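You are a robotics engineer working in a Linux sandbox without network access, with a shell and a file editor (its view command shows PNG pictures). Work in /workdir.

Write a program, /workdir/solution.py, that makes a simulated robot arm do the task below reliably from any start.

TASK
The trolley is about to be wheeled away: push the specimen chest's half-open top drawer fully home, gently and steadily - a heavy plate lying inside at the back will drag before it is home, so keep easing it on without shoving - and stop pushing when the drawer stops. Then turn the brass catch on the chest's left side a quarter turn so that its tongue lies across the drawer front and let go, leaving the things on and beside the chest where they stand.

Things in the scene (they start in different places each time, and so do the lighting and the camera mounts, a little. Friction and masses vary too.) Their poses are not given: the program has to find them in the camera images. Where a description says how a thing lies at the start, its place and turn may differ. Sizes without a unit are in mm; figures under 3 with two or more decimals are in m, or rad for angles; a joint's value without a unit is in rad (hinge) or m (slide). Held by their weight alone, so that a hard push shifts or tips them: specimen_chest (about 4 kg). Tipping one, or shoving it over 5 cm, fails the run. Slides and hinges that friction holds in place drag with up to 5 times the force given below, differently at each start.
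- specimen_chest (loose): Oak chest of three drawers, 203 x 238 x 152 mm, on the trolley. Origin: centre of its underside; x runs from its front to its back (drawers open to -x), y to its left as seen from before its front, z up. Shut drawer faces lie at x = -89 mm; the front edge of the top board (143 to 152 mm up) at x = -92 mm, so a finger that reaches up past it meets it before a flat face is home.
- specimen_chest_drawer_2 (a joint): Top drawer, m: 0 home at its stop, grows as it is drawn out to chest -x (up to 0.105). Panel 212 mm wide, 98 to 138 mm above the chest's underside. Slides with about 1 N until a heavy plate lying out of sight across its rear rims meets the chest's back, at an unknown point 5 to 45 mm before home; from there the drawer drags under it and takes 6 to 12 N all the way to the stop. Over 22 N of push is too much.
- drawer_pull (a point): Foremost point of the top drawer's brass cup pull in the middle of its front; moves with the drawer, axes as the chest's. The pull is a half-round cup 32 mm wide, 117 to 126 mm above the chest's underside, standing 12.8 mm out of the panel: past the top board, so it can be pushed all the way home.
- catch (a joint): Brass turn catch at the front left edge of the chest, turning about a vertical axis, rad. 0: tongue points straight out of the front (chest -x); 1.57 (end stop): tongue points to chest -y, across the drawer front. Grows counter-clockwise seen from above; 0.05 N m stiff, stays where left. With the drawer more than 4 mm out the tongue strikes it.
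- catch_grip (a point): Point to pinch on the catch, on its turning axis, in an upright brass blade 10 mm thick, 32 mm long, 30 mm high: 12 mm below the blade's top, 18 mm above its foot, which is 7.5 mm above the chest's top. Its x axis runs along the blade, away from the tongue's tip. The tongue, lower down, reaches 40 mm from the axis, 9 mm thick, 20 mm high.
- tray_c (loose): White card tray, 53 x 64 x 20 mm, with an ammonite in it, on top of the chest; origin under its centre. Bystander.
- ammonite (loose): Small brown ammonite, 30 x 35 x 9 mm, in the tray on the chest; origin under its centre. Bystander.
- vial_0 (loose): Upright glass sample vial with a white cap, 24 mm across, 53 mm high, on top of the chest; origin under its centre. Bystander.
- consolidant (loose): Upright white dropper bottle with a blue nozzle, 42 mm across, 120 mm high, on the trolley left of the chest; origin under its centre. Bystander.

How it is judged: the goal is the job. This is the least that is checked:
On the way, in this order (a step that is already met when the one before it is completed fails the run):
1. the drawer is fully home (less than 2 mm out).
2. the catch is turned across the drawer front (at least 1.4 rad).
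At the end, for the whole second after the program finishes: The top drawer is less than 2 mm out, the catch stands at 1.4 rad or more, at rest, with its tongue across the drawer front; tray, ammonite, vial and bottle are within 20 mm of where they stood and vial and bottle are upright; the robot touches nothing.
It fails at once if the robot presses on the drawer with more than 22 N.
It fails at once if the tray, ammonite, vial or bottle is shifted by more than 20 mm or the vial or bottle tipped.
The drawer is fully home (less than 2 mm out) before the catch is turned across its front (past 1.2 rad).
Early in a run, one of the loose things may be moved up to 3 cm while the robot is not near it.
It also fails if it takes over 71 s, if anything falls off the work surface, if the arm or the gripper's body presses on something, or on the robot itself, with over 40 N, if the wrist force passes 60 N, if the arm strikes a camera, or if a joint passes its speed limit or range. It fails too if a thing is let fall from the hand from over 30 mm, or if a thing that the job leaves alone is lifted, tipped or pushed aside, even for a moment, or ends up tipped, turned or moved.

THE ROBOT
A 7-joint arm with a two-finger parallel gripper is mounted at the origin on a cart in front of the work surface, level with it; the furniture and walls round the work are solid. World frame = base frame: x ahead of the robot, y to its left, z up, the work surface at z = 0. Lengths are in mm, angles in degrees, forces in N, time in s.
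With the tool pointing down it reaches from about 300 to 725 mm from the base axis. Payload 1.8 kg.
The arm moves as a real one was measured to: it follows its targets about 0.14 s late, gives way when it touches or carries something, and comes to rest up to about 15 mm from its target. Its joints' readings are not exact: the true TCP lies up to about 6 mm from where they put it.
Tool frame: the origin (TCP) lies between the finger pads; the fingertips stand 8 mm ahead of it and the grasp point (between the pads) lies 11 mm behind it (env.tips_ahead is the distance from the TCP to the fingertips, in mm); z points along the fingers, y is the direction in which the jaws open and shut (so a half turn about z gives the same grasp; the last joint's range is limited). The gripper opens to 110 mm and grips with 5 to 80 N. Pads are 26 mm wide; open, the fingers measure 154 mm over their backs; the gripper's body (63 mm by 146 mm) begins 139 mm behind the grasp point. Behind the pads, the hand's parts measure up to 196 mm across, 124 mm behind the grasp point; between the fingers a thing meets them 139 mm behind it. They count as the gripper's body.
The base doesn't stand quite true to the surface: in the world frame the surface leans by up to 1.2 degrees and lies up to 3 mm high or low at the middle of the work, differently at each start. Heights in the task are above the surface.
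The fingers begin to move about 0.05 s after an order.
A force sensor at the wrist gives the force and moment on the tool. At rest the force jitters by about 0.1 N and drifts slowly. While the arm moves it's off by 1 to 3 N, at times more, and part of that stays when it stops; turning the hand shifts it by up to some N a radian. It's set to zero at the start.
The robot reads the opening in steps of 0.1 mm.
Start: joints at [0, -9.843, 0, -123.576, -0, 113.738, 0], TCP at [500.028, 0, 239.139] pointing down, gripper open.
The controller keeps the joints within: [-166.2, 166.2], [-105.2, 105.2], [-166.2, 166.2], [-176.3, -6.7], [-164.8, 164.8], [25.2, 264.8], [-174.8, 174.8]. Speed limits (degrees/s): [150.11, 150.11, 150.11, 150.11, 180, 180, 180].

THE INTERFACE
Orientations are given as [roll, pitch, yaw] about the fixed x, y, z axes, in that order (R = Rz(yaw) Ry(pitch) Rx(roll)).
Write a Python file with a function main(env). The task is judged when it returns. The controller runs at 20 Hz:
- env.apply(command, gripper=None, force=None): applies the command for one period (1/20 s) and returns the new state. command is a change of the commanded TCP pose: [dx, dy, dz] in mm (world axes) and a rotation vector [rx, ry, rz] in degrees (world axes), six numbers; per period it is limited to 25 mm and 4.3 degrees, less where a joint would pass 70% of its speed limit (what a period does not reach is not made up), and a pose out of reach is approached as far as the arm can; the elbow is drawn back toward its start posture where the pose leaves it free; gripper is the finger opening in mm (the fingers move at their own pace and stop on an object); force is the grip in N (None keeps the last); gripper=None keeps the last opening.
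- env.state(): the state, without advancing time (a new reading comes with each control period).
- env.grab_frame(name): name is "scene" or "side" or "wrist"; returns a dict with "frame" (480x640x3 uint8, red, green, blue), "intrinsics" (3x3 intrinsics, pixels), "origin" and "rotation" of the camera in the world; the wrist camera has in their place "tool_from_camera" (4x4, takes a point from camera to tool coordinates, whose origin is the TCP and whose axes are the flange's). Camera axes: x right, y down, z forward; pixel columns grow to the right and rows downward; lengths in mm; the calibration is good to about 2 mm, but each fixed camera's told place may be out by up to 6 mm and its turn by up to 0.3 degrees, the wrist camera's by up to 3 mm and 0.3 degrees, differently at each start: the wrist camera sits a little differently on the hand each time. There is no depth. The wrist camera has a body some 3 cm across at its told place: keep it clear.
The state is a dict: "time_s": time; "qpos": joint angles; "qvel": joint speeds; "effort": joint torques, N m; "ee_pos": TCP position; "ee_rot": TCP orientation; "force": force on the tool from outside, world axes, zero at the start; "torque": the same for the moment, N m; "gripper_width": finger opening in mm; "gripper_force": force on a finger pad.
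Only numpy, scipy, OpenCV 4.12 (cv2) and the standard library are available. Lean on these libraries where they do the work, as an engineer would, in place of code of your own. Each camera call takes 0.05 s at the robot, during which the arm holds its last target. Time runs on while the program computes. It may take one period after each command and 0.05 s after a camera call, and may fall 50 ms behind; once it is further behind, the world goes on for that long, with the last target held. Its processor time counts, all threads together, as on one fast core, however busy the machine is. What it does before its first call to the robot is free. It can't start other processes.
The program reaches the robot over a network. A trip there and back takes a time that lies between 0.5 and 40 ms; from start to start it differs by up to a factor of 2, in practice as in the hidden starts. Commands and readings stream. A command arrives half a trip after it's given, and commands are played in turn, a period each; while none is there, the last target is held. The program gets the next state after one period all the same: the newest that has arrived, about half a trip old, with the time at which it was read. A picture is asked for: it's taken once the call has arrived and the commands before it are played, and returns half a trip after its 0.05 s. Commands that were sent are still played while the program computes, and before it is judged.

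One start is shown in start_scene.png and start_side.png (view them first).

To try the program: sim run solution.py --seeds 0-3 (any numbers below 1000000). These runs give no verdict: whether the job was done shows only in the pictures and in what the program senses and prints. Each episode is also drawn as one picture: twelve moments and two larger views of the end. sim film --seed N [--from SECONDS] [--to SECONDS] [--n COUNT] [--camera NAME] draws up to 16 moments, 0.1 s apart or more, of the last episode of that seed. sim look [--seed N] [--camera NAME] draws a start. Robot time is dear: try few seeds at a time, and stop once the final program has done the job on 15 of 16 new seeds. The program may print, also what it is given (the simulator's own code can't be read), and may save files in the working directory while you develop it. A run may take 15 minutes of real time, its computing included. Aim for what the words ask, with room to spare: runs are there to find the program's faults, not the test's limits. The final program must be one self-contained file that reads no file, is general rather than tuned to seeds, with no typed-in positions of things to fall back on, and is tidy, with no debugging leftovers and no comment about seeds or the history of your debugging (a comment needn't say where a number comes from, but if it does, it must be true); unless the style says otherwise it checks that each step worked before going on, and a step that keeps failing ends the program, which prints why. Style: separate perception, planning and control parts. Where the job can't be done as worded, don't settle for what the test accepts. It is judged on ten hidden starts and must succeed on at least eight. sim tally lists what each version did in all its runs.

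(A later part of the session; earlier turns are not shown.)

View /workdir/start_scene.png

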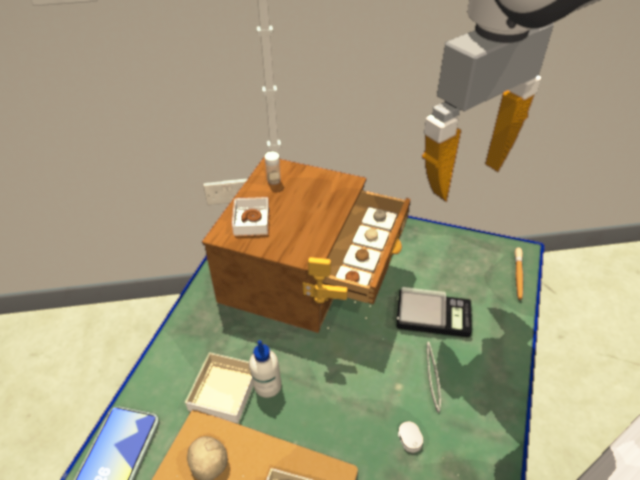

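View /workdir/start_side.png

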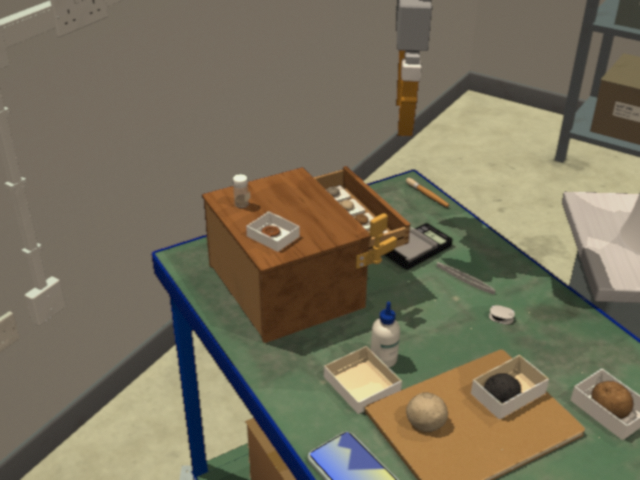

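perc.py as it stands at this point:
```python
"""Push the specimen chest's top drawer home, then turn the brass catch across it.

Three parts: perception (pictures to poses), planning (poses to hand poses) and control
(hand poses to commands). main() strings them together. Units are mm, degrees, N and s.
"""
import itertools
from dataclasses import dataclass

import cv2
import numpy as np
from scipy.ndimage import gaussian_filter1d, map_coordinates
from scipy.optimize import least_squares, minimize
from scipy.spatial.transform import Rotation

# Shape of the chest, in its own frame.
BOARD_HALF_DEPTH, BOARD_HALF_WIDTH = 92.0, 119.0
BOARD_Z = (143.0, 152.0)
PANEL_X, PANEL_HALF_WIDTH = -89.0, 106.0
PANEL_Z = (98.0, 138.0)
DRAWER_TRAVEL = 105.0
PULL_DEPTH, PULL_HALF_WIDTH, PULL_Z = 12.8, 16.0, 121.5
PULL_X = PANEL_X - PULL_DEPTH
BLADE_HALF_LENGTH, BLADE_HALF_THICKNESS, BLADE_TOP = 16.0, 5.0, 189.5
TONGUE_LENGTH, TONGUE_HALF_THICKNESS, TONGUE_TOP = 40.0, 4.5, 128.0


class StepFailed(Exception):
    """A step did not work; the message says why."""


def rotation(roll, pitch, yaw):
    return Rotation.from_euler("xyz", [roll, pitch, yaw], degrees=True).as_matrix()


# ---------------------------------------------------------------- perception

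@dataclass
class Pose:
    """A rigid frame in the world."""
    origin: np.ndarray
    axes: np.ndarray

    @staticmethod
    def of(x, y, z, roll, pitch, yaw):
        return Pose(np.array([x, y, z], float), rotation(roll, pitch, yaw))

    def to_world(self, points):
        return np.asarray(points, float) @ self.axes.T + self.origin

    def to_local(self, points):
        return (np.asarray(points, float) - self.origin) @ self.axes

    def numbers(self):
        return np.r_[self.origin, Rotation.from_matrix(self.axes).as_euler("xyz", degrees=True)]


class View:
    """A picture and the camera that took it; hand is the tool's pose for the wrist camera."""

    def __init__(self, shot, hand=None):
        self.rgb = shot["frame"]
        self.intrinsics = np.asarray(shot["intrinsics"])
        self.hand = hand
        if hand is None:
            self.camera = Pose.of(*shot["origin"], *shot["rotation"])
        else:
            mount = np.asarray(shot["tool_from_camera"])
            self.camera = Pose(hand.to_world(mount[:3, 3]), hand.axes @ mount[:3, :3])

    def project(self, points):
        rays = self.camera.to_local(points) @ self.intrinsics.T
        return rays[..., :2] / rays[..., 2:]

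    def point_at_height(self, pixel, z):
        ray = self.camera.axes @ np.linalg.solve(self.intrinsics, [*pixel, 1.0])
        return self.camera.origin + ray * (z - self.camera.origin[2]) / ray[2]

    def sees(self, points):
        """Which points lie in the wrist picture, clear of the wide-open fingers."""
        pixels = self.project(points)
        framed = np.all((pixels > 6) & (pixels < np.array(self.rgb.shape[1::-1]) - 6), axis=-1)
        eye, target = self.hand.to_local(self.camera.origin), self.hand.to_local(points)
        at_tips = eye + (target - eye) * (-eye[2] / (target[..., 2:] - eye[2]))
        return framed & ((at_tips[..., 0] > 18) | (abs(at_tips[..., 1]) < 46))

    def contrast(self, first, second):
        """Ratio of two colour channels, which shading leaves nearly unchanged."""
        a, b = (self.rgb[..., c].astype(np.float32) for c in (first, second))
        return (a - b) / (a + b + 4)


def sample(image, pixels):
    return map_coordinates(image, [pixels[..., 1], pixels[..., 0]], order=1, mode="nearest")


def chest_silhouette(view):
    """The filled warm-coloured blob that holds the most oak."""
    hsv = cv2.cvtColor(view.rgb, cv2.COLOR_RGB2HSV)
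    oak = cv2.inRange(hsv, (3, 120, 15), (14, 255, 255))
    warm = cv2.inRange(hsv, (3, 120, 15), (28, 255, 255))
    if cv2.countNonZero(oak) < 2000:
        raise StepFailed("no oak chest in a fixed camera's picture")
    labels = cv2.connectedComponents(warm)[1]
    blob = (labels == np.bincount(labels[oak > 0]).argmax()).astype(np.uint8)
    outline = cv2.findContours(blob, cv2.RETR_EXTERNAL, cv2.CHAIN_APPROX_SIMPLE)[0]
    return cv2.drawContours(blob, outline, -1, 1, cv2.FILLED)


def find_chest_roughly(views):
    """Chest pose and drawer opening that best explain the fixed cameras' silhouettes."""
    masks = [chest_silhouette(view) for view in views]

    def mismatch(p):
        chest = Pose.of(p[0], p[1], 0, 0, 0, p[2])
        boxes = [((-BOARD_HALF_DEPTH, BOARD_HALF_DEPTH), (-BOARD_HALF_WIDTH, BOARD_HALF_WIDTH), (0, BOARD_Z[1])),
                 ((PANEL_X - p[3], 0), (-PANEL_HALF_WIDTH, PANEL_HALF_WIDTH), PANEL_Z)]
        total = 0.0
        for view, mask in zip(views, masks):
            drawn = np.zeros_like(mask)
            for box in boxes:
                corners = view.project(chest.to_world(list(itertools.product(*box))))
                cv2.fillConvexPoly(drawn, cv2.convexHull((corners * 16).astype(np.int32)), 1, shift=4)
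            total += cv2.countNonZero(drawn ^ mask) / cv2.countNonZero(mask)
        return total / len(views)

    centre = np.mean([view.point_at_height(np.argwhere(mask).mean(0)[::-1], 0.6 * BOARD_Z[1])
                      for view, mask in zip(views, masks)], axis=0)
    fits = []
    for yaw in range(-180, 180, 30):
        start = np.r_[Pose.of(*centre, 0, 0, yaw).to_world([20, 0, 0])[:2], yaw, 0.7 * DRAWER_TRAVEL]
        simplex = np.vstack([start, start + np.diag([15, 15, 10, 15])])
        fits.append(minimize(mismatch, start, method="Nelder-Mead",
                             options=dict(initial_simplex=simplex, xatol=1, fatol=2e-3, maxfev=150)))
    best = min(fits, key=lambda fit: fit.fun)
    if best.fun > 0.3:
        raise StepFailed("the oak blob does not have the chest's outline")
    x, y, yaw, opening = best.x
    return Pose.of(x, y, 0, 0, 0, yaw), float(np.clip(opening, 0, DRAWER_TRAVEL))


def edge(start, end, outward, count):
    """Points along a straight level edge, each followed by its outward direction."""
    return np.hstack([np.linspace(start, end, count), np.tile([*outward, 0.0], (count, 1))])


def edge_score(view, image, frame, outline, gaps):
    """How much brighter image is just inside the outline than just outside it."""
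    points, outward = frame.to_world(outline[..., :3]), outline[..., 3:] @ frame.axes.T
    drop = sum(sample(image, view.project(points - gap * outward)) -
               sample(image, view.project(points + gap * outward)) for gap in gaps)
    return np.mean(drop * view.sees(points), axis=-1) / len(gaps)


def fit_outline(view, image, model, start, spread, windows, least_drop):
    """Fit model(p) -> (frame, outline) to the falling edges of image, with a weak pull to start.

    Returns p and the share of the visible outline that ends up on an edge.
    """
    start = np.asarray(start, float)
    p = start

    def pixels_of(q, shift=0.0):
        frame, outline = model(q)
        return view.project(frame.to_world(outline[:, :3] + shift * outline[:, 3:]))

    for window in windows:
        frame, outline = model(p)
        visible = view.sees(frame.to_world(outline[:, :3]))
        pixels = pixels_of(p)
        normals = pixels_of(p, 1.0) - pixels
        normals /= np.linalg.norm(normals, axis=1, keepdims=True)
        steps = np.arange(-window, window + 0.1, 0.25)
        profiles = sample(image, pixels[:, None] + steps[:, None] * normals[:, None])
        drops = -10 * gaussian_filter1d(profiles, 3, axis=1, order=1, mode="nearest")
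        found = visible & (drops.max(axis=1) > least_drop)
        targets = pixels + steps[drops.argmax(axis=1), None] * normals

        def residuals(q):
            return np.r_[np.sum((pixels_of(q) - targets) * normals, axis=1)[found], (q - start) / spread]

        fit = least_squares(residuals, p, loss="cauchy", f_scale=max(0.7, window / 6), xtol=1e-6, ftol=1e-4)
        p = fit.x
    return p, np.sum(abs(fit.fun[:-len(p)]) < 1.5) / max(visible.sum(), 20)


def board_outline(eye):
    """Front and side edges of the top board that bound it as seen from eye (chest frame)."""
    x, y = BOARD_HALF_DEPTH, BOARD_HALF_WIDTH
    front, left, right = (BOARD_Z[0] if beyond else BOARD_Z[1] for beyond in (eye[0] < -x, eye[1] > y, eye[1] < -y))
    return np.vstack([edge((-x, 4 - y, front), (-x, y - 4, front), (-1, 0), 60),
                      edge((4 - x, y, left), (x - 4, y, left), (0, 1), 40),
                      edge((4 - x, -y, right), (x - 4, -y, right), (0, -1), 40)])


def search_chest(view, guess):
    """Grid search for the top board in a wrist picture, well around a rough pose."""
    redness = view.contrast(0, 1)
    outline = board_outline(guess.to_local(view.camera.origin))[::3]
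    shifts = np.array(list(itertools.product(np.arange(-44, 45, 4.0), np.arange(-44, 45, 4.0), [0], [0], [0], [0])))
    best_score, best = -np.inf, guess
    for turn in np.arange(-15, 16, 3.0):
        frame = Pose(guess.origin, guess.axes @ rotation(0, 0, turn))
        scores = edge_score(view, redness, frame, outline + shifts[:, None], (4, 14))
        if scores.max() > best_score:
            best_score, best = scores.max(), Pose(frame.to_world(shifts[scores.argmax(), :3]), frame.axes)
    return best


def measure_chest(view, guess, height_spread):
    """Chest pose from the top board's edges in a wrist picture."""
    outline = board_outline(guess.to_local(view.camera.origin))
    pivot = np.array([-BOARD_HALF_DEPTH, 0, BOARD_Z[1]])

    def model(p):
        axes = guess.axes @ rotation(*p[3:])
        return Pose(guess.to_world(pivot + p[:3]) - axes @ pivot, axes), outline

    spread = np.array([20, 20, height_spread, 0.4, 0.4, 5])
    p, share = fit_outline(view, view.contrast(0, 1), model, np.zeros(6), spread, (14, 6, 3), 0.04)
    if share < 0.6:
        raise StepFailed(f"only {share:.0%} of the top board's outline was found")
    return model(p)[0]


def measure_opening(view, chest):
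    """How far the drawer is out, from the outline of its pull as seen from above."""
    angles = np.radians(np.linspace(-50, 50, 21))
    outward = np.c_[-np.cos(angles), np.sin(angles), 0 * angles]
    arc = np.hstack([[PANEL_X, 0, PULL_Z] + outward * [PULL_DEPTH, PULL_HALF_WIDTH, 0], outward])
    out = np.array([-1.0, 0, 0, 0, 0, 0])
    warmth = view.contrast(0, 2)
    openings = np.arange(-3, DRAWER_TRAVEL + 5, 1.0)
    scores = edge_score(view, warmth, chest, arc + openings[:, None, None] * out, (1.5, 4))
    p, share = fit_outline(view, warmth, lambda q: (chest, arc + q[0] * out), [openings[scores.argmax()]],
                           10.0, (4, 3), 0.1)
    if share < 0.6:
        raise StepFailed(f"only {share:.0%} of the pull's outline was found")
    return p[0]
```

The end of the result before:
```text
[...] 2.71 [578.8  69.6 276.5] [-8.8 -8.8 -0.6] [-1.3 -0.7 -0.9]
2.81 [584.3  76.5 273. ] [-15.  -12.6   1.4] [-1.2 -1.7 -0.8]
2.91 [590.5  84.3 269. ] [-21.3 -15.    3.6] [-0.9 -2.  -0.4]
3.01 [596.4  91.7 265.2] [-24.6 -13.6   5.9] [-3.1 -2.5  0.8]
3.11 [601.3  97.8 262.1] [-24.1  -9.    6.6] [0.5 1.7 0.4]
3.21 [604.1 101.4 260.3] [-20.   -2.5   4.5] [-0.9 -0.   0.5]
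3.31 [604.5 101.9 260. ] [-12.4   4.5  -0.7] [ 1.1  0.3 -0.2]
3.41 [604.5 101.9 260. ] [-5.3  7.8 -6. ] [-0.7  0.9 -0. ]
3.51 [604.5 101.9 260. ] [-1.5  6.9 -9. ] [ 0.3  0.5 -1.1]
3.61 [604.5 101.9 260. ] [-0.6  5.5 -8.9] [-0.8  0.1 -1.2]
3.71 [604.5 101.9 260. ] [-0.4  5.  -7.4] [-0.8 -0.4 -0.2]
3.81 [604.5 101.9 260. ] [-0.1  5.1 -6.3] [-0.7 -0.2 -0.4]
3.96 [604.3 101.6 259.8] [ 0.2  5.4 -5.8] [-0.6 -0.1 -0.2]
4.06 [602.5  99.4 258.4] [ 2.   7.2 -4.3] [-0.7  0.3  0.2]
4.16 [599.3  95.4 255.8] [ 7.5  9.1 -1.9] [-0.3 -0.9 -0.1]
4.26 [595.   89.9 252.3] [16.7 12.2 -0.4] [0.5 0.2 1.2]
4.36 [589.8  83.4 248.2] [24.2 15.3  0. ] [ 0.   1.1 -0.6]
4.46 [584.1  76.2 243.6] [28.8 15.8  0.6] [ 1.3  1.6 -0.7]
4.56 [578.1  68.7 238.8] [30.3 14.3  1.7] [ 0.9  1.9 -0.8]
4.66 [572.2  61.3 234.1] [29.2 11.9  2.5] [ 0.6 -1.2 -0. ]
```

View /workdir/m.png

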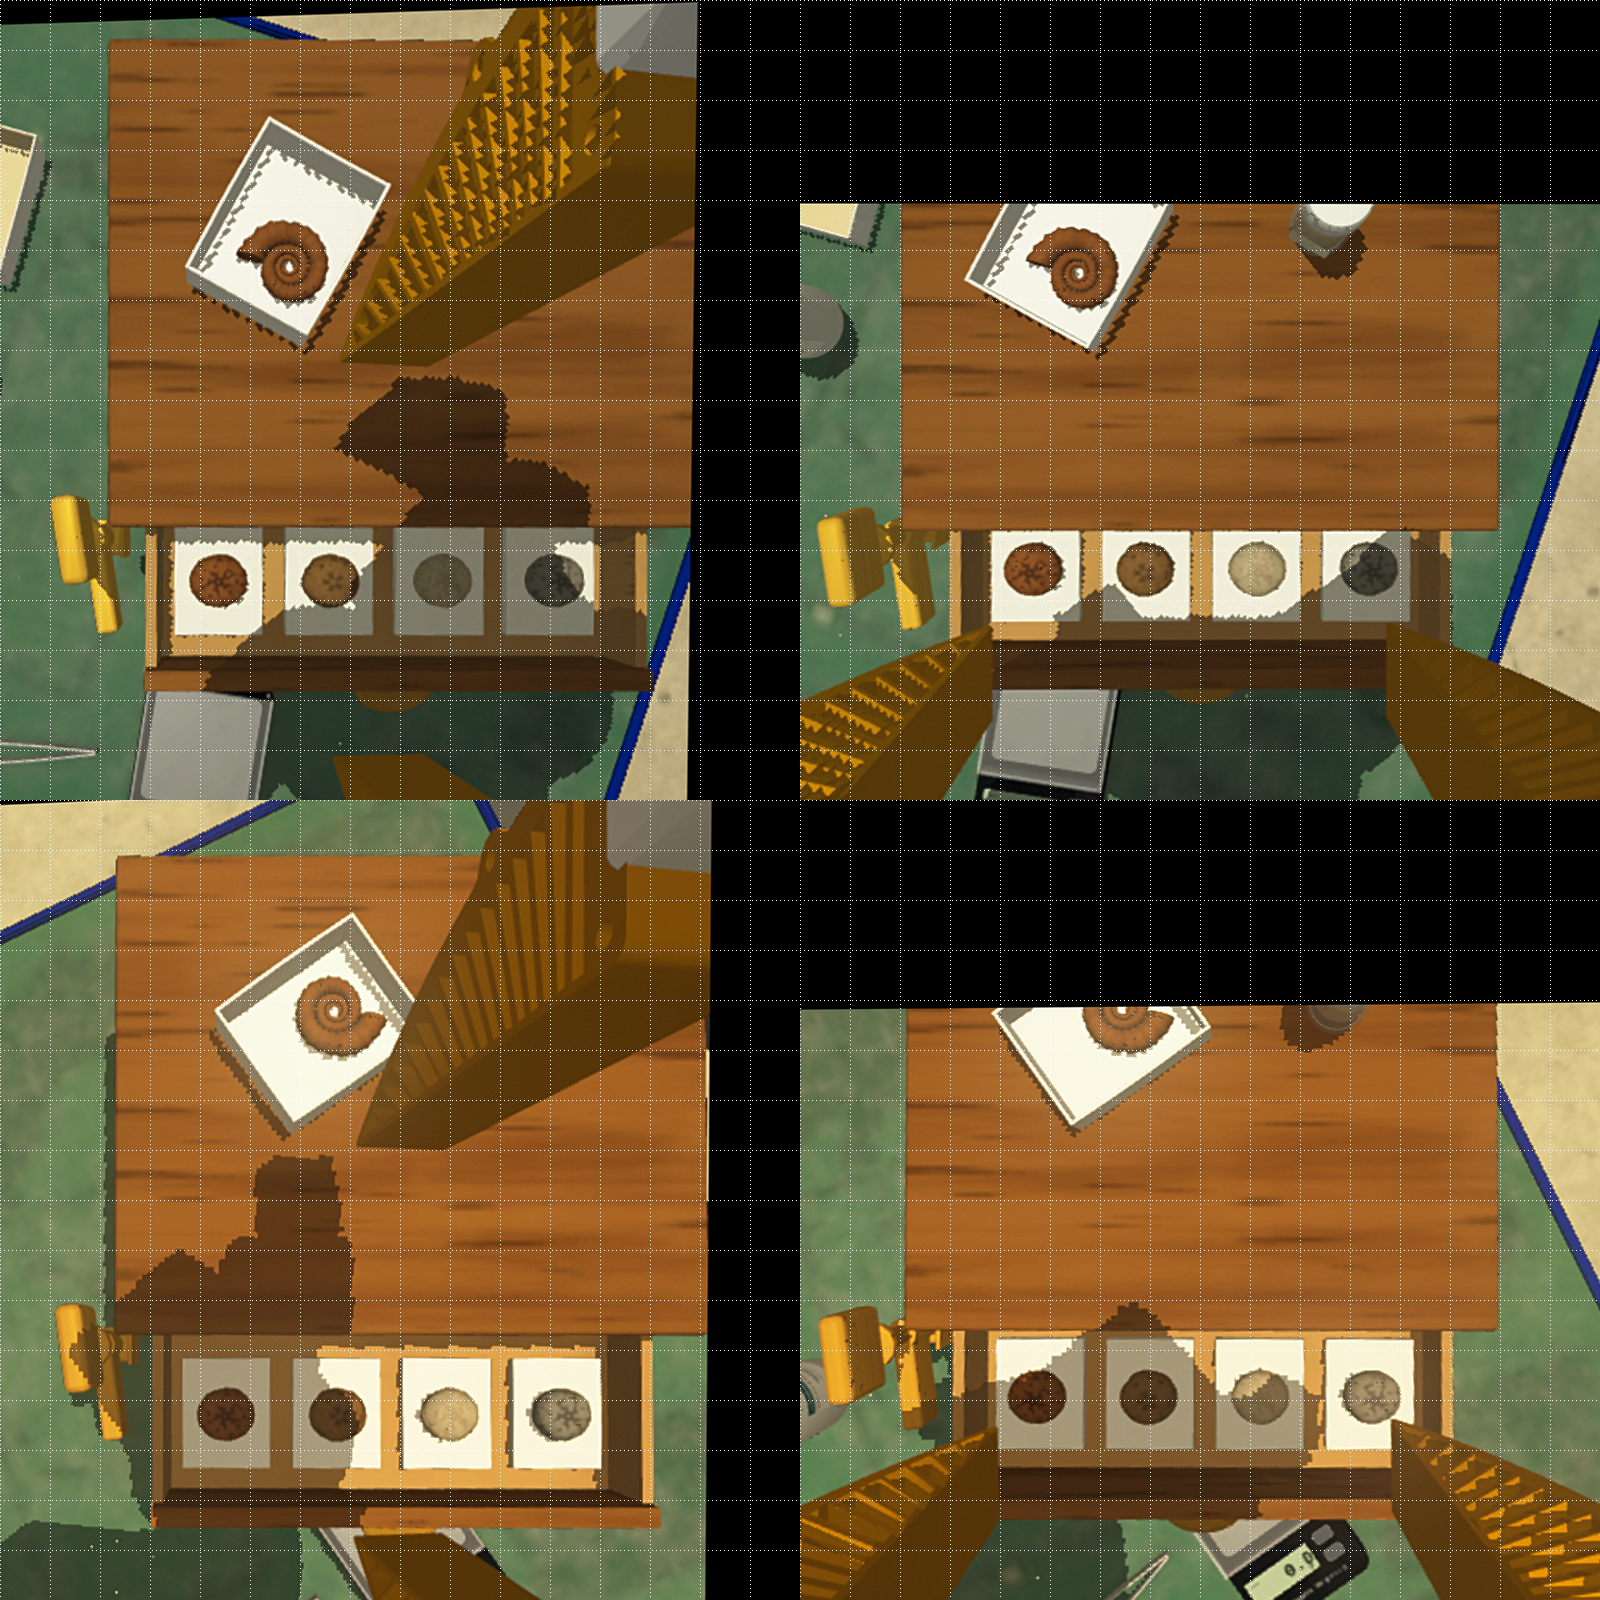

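```bash
cd /workdir; python3 - <<'E'
s=open('perc.py').read()
s=s.replace("BOARD_HALF_DEPTH, BOARD_HALF_WIDTH = 92.0, 119.0","BOARD_FRONT, BOARD_BACK, BOARD_HALF_WIDTH = -92.0, 101.3, 119.0")
s=s.replace("(-BOARD_HALF_DEPTH, BOARD_HALF_DEPTH)","(BOARD_FRONT, BOARD_BACK)").replace("[-BOARD_HALF_DEPTH, 0,","[BOARD_FRONT, 0,")
s=s.replace("4.5, 128.0","4.5, 133.0")
a=s.index("def board_outline");b=s.index("def search_chest")
s=s[:a]+'''def board_outline(drawer_shut):
    """Edges of the top board that stand out against the background when seen from above."""
    front, back, side, top = BOARD_FRONT, BOARD_BACK, BOARD_HALF_WIDTH, BOARD_Z[1]
    edges = [edge((back, 4 - side, top), (back, side - 4, top), (1, 0), 40)]
    for sign in (1, -1):
        inner = PULL_HALF_WIDTH + 4 if drawer_shut else PANEL_HALF_WIDTH + 3
        edges += [edge((front + 4, sign * side, top), (back - 4, sign * side, top), (0, sign), 40),
                  edge((front, sign * inner, top), (front, sign * (side - 3), top), (-1, 0), 25 if drawer_shut else 5)]
    return np.vstack(edges)


'''+s[b:]
s=s.replace("board_outline(guess.to_local(view.camera.origin))[::3]","board_outline(drawer_shut=False)[::3]")
s=s.replace("board_outline(guess.to_local(view.camera.origin))","board_outline(drawer_shut)")
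s=s.replace("def measure_chest(view, guess, height_spread):","def measure_chest(view, guess, drawer_shut):").replace("height_spread","4")
s=s.replace("from dataclasses import dataclass","from collections import deque\nfrom dataclasses import dataclass")
s+='''

def catch_outline():
    """Edges of the blade and the tongue seen from above, in the catch's frame."""
    blade_z, tongue_tip = BLADE_TOP - 2, -TONGUE_LENGTH
    edges = [edge((BLADE_HALF_LENGTH, -3, blade_z), (BLADE_HALF_LENGTH, 3, blade_z), (1, 0), 7),
             edge((tongue_tip, -3, TONGUE_TOP), (tongue_tip, 3, TONGUE_TOP), (-1, 0), 5)]
    for sign in (1, -1):
        blade_y, tongue_y = sign * BLADE_HALF_THICKNESS, sign * TONGUE_HALF_THICKNESS
        edges += [edge((8, blade_y, blade_z), (13, blade_y, blade_z), (0, sign), 6),
                  edge((-13, blade_y, blade_z), (-8, blade_y, blade_z), (0, sign), 6),
                  edge((tongue_tip + 2, tongue_y, TONGUE_TOP), (-23, tongue_y, TONGUE_TOP), (0, sign), 10)]
    return np.vstack(edges)


def measure_catch(view, chest):
    """The catch's frame (on its axis, level with the chest's underside) and its angle."""
    brass = view.contrast(1, 2) - abs(view.contrast(0, 1))
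    outline = catch_outline()

    def model(p):
        return Pose(chest.to_world([p[0], p[1], 0]), chest.axes @ rotation(0, 0, p[2])), outline

    corner = np.array([BOARD_FRONT, BOARD_HALF_WIDTH])
    places = corner + np.array(list(itertools.product(np.arange(-16, 7, 1.5), np.arange(-2, 21, 1.5))))
    best_score, start = -np.inf, None
    for angle in np.arange(-40, 101, 4.0):
        frame = model([0, 0, angle])[0]
        shifts = np.c_[places @ rotation(0, 0, angle)[:2, :2], np.zeros((len(places), 4))]
        scores = edge_score(view, brass, frame, outline[::2] + shifts[:, None], (2,))
        if scores.max() > best_score:
            best_score, start = scores.max(), [*places[scores.argmax()], angle]
    p, share = fit_outline(view, brass, model, start, np.array([5, 5, 10]), (4, 3), 0.08)
    if share < 0.55:
        raise StepFailed(f"only {share:.0%} of the catch's outline was found")
    return model(p)[0], p[2]


# ------------------------------------------------------------------ planning

FINGER_HALF_WIDTH = 12.0
PUSH_TILT = 12.0        # fingers lean back from the drawer so that they clear the top board
LOOK_TILT = 10.0
PULL_BEHIND_TCP = 12.0  # where along the fingers the pull is met
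SAFE_HEIGHT = 235.0     # TCP height that clears the catch and the things on the chest
PINCH_HEIGHT = BLADE_TOP - 15.0
STANDOFF = 18.0
WIDE_OPEN, PINCH_OPEN = 110.0, 36.0


def hand_pose(frame, point, tilt=0.0):
    """Hand at a point of frame, fingers down and tipped toward frame x, jaws along frame y."""
    return Pose(frame.to_world(point), frame.axes @ rotation(180, -tilt, 0))


def look_pose(chest, eye, camera_in_tool):
    """Hand pose that puts the wrist camera at eye (chest frame)."""
    pose = hand_pose(chest, eye, LOOK_TILT)
    return Pose(pose.to_world(-camera_in_tool), pose.axes)


def push_pose(chest, opening):
    """Hand pose in which the edge of the shut fingers meets the pull of a drawer that far out."""
    pose = hand_pose(chest, [PULL_X - opening, 0, PULL_Z], PUSH_TILT)
    return Pose(pose.to_world([-FINGER_HALF_WIDTH, 0, PULL_BEHIND_TCP]), pose.axes)


def raised(pose, frame):
    """The same pose at the safe height."""
    x, y, _ = frame.to_local(pose.origin)
    return Pose(frame.to_world([x, y, SAFE_HEIGHT]), pose.axes)


def shifted(pose, offset):
    return Pose(pose.origin + offset, pose.axes)


def turned(pose, rotvec):
    return Pose(pose.origin, Rotation.from_rotvec(rotvec, degrees=True).as_matrix() @ pose.axes)


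def difference(to, since):
    """Shift and rotation vector, in world axes, that take one pose to another."""
    return np.r_[to.origin - since.origin, Rotation.from_matrix(to.axes @ since.axes.T).as_rotvec(degrees=True)]


def path(start, goal, speed, turn_speed):
    """One pose per control period along a straight line, eased at both ends."""
    step = difference(goal, start)
    seconds = 1.5 * max(np.linalg.norm(step[:3]) / speed, np.linalg.norm(step[3:]) / turn_speed, 0.3)
    shares = np.linspace(0, 1, int(seconds / PERIOD) + 1)[1:]
    return [turned(shifted(start, s * step[:3]), s * step[3:]) for s in shares ** 2 * (3 - 2 * shares)]


# ------------------------------------------------------------------- control

PERIOD = 0.05
LAG_PERIODS = 4
TRIM_GAIN = 0.1
TRIM_LIMIT = np.array([25, 25, 25, 4, 4, 4])
BUMP_FORCE = 9.0


class Arm:
    """Sends target poses, with a slowly learnt trim that takes out the arm's sag and friction."""

    def __init__(self, env):
        self.env = env
        self.state = env.state()
        self.target = self.commanded = self.hand
        self.sent = deque([self.target] * LAG_PERIODS, maxlen=LAG_PERIODS)
        self.trim = np.zeros(6)
        self.wrenches = deque([np.zeros(6)], maxlen=8)
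        self.bias = np.zeros(6)

    @property
    def hand(self):
        return Pose.of(*self.state["ee_pos"], *self.state["ee_rot"])

    @property
    def wrench(self):
        """Force and moment on the tool since the last tare, lightly smoothed."""
        return np.mean(list(self.wrenches)[-3:], axis=0) - self.bias

    def tare(self):
        self.bias = np.mean(self.wrenches, axis=0)

    def step(self, target, trimmed=np.eye(6), gripper=None, grip_force=None):
        """One period toward target; trimmed picks the directions in which errors are taken out."""
        error = difference(self.sent[0], self.hand)
        self.trim = np.clip(self.trim + TRIM_GAIN * trimmed @ error, -TRIM_LIMIT, TRIM_LIMIT)
        command = turned(shifted(target, self.trim[:3]), self.trim[3:])
        self.state = self.env.apply(difference(command, self.commanded), gripper, grip_force)
        self.target, self.commanded = target, command
        self.sent.append(target)
        self.wrenches.append(np.r_[self.state["force"], self.state["torque"]])

    def hold(self, seconds, gripper=None, grip_force=None):
        for _ in range(round(seconds / PERIOD)):
            self.step(self.target, np.zeros((6, 6)), gripper, grip_force)

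    def move(self, goal, speed=150.0, turn_speed=50.0, gripper=None, guarded=False):
        for pose in path(self.target, goal, speed, turn_speed):
            self.step(pose, 0.5 * np.eye(6), gripper)
            if guarded and np.linalg.norm(self.wrench[:3]) > BUMP_FORCE:
                self.yield_to_hand()
                raise StepFailed("the fingers met something on the way")

    def settle(self, tolerance=0.8, seconds=1.5):
        for _ in range(round(seconds / PERIOD)):
            self.step(self.target)
            error = difference(self.target, self.hand)
            if np.linalg.norm(error[:3]) < tolerance and np.linalg.norm(error[3:]) < tolerance:
                break

    def yield_to_hand(self):
        """Take the hand's present pose as the target, which ends any pressing."""
        self.sent.extend([self.hand] * LAG_PERIODS)
        self.step(self.hand)

    def look(self):
        """A wrist picture, taken once the hand is still and the fingers are wide open."""
        for _ in range(20):
            before = self.hand
            self.hold(0.1, gripper=WIDE_OPEN)
            still = np.linalg.norm(self.hand.origin - before.origin) < 0.25
            if still and self.state["gripper_width"] > WIDE_OPEN - 1:
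                break
        shot = self.env.grab_frame("wrist")
        self.state = self.env.state()
        return View(shot, self.hand)


def push_until_stopped(arm, chest, home):
    """Ease the drawer in along the chest's x axis until it stops."""
    ahead = chest.axes[:, 0]
    across = np.eye(6)
    across[:3, :3] -= np.outer(ahead, ahead)
    speed = 0.0
    for _ in range(round(20 / PERIOD)):
        force = -arm.wrench[:3] @ ahead
        to_go = (home.origin - arm.hand.origin) @ ahead
        if force > 16 or to_go < -8:
            print("stop", force, to_go)
            return
        speed = min(speed + 2, np.interp(to_go, [5, 15], [5, 16]))
        arm.step(shifted(arm.target, speed * PERIOD * ahead), across)


def turn_until_stopped(arm, catch, remaining):
    up = catch.axes[:, 2]
    start = arm.hand
    speed = 0.0
    for _ in range(round(10 / PERIOD)):
        to_go = remaining - difference(arm.hand, start)[3:] @ up
        torque = -arm.wrench[3:] @ up
        if torque > 0.6 or to_go < -3:
            print("turn", torque, to_go)
            return
        speed = min(speed + 3, np.interp(to_go, [4, 20], [6, 30]))
        force = arm.wrench[:3]
        give = 0.06 * force * max(0.0, 1 - 1.5 / np.linalg.norm(force))
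        arm.step(turned(shifted(arm.target, give), speed * PERIOD * up), np.zeros((6, 6)))


def main(env):
    np.set_printoptions(precision=1, suppress=True)
    chest, opening = find_chest_roughly([View(env.grab_frame(name)) for name in ("scene", "side")])
    print(chest.numbers(), opening)
    camera = np.asarray(env.grab_frame("wrist")["tool_from_camera"])[:3, 3]
    arm = Arm(env)
    arm.move(look_pose(chest, [-60, 0, 560], camera))
    view = arm.look()
    chest = measure_chest(view, search_chest(view, chest), False)
    opening = measure_opening(view, chest)
    print(arm.state["time_s"], chest.numbers(), opening)
    start = push_pose(chest, opening + STANDOFF)
    arm.move(raised(start, chest), gripper=0)
    arm.tare()
    arm.move(start, speed=90, guarded=True)
    arm.settle()
    arm.hold(0.3)
    arm.tare()
    push_until_stopped(arm, chest, push_pose(chest, 0))
    arm.move(push_pose(chest, STANDOFF), speed=50)
    arm.move(raised(arm.target, chest))
    arm.move(look_pose(chest, [-90, 0, 460], camera), gripper=WIDE_OPEN)
    view = arm.look()
    chest = measure_chest(view, chest, True)
    print(arm.state["time_s"], chest.numbers(), measure_opening(view, chest))
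    arm.move(look_pose(chest, [BOARD_FRONT - 5, BOARD_HALF_WIDTH + 8, 460], camera))
    arm.settle(2)
    view = arm.look()
    chest = measure_chest(view, chest, True)
    catch, angle = measure_catch(view, chest)
    print(arm.state["time_s"], chest.numbers(), chest.to_local(catch.origin), angle)
    pinch = hand_pose(catch, [0, 0, PINCH_HEIGHT])
    arm.move(raised(pinch, catch), gripper=PINCH_OPEN)
    arm.settle(1.5)
    arm.tare()
    arm.move(pinch, speed=60, guarded=True)
    arm.settle()
    arm.hold(0.3)
    arm.tare()
    arm.env.grab_frame("wrist")
    arm.hold(1.0, gripper=0, grip_force=30)
    print(arm.state["time_s"], arm.state["gripper_width"], arm.wrench)
    turn_until_stopped(arm, catch, 90 - angle)
    arm.hold(0.8, gripper=PINCH_OPEN)
    arm.move(raised(arm.target, catch), speed=80)
    arm.move(look_pose(chest, [*chest.to_local(catch.origin)[:2], 460], camera), gripper=WIDE_OPEN)
    arm.settle(2)
    view = arm.look()
    chest = measure_chest(view, chest, True)
    catch, angle = measure_catch(view, chest)
    print(arm.state["time_s"], chest.numbers(), chest.to_local(catch.origin), angle)
'''
open('solution.py','w').write(s)
E
cat > wrap.txt <<'E'


_main = main
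def main(env):
    import pickle
    L=dict(st=[],fr=[])
    class W:
        tips_ahead=env.tips_ahead
        def state(s): return env.state()
        def apply(s,c,gripper=None,force=None):
            st=env.apply(c,gripper,force);L['st'].append((np.array(c),st));return st
        def grab_frame(s,n):
            f=env.grab_frame(n);L['fr'].append((n,f,env.state()));return f
    try: _main(W())
    finally:
        k='%d_%d'%tuple(L['fr'][0][1]['origin'][:2]);print('log',k)
        pickle.dump(L,open('/workdir/data/r_%s.pkl'%k,'wb'))
E
cat solution.py wrap.txt > dev.py; sim run dev.py --seeds 0-1; python3 -c "import matplotlib;print(matplotlib.__version__)"
```

```text
seed 0: ran (41.75 s, 0.48 s of it while the program computed)
  peaks (forces smoothed over 0.04 s; joint_speed as a share of its limit): {'wrist_N': 13.96, 'joint_speed': 0.33}
  printed:
    [673.2 190.2   0.    0.    0.   50.9] 68.26557281429575
    2.5833 [673.2 197.8   1.4   1.4  -0.2  52.1] 71.20321745382911
    stop 11.958527177364383 -8.12509869714535
    22.7667 [679.1 205.1   1.2   1.4  -0.2  52.1] -1.7193807772914107
    24.6167 [679.9 207.    1.2   1.4  -0.2  52.2] [-96.6 127.9   0. ] 9.909828256953492
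    30.95 8.008 [-1.4 -0.5  2.5 -0.2  0.5 -0. ]
    turn 0.46747414872476006 -3.2111634368191204
    40.35 [680.  206.8   1.2   1.4  -0.2  52. ] [-96.6 127.5  -0. ] 90.01389276114219
    log 120_551
seed 1: stopped at 24.54 s: the program stopped with an error, or used up its computing time (24.54 s, 0.28 s of it while the program computed)
  peaks (forces smoothed over 0.04 s; joint_speed as a share of its limit): {'wrist_N': 14.25, 'joint_speed': 0.25}
  printed:
    Traceback (most recent call last):
      File "/workdir/dev.py", line 511, in main
        try: _main(W())
             ~~~~~^^^^^
      File "/workdir/dev.py", line 470, in main
        chest = measure_chest(view, chest, True)
      File "/workdir/dev.py", line 224, in measure_chest
        raise StepFailed(f"only {share:.0%} of the top board's outline was found")
    program.StepFailed: only 49% of the top board's outline was found
    [671.1 116.8   0.    0.    0.    7. ] 76.94365831801018
    2.4833 [671.3 125.2  -2.4   0.1   0.7   7.9] 83.82296132201667
    stop 12.039626629440036 -8.245098164674987
    log 149_579
seed 0 drawn, picture: /workdir/pics/film_8_0.png
seed 1 drawn, picture: /workdir/pics/film_8_1.png
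2 run
Traceback (most recent call last):
  File "<string>", line 1, in <module>
    import matplotlib;print(matplotlib.__version__)
    ^^^^^^^^^^^^^^^^^
ModuleNotFoundError: No module named 'matplotlib'
```

```bash
cd /workdir; cat > plot.py <<'E'
import cv2,numpy as np
COL=[(200,0,0),(0,150,0),(0,0,220),(0,0,0),(200,0,200),(0,160,200)]
def panel(x,ys,title,w=900,h=300,ylim=None):
    im=np.full((h,w,3),255,np.uint8);x=np.asarray(x)
    lo,hi=ylim or (min(np.min(y) for y in ys),max(np.max(y) for y in ys))
    X=lambda v:40+(v-x.min())/(np.ptp(x)+1e-9)*(w-50);Y=lambda v:h-20-(v-lo)/(hi-lo+1e-9)*(h-35)
    def ticks(a,b,n):
        s=10**np.floor(np.log10((b-a)/n));s*=[k for k in(1,2,5,10) if k*s>=(b-a)/n][0];return np.arange(np.ceil(a/s)*s,b,s)
    for t in ticks(lo,hi,10): cv2.line(im,(40,int(Y(t))),(w,int(Y(t))),(220,)*3);cv2.putText(im,'%g'%round(t,3),(2,int(Y(t))+4),0,.4,(0,0,0))
    for t in ticks(x.min(),x.max(),20): cv2.line(im,(int(X(t)),0),(int(X(t)),h-20),(220,)*3);cv2.putText(im,'%g'%round(t,3),(int(X(t))-8,h-5),0,.4,(0,0,0))
    for y,c in zip(ys,COL): cv2.polylines(im,[np.c_[X(x),Y(np.asarray(y))].astype(np.int32)],False,c,1,cv2.LINE_AA)
    cv2.putText(im,title,(50,14),0,.5,(0,0,0));return im
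E
cat > an.py <<'E'
import pickle,sys
from solution import *
from plot import *
cols=[]
for k in sys.argv[1:]:
    L=pickle.load(open('data/r_%s.pkl'%k,'rb'))
    W=[View(f,Pose.of(*s['ee_pos'],*s['ee_rot'])) for n,f,s in L['fr'] if n=='wrist']
    c,o=find_chest_roughly([View(f) for n,f,s in L['fr'][:2]]);c=measure_chest(W[1],search_chest(W[1],c),False);o=measure_opening(W[1],c)
    t=np.array([s['time_s'] for _,s in L['st']]);P=c.to_local([s['ee_pos'] for _,s in L['st']])-c.to_local(push_pose(c,0).origin)
    Cm=(np.cumsum([u[:3] for u,_ in L['st']],0)+[500.2,0,238.8]);Cm=c.to_local(Cm)-c.to_local(push_pose(c,0).origin)
    F=np.array([s['force'] for _,s in L['st']])@c.axes
    m=(P[:,2]<8);i=np.flatnonzero(m);m[:]=0;m[i[0]:i[-1]]=1
    cols.append(np.vstack([panel(t[m],(-F[m]).T,k+' force d0=%.1f'%o),panel(t[m],[P[m,0],Cm[m,0]],'x',ylim=(-50,25)),panel(t[m],[P[m,1],P[m,2],Cm[m,0]-P[m,0]],'y z lead'),panel(P[m,0],[-F[m,0]],'F vs x')]))
cv2.imwrite('m.png',np.hstack(cols))
E
python3 an.py 120_551 149_579
```

View /workdir/m.png

View /workdir/pics/film_8_0.png

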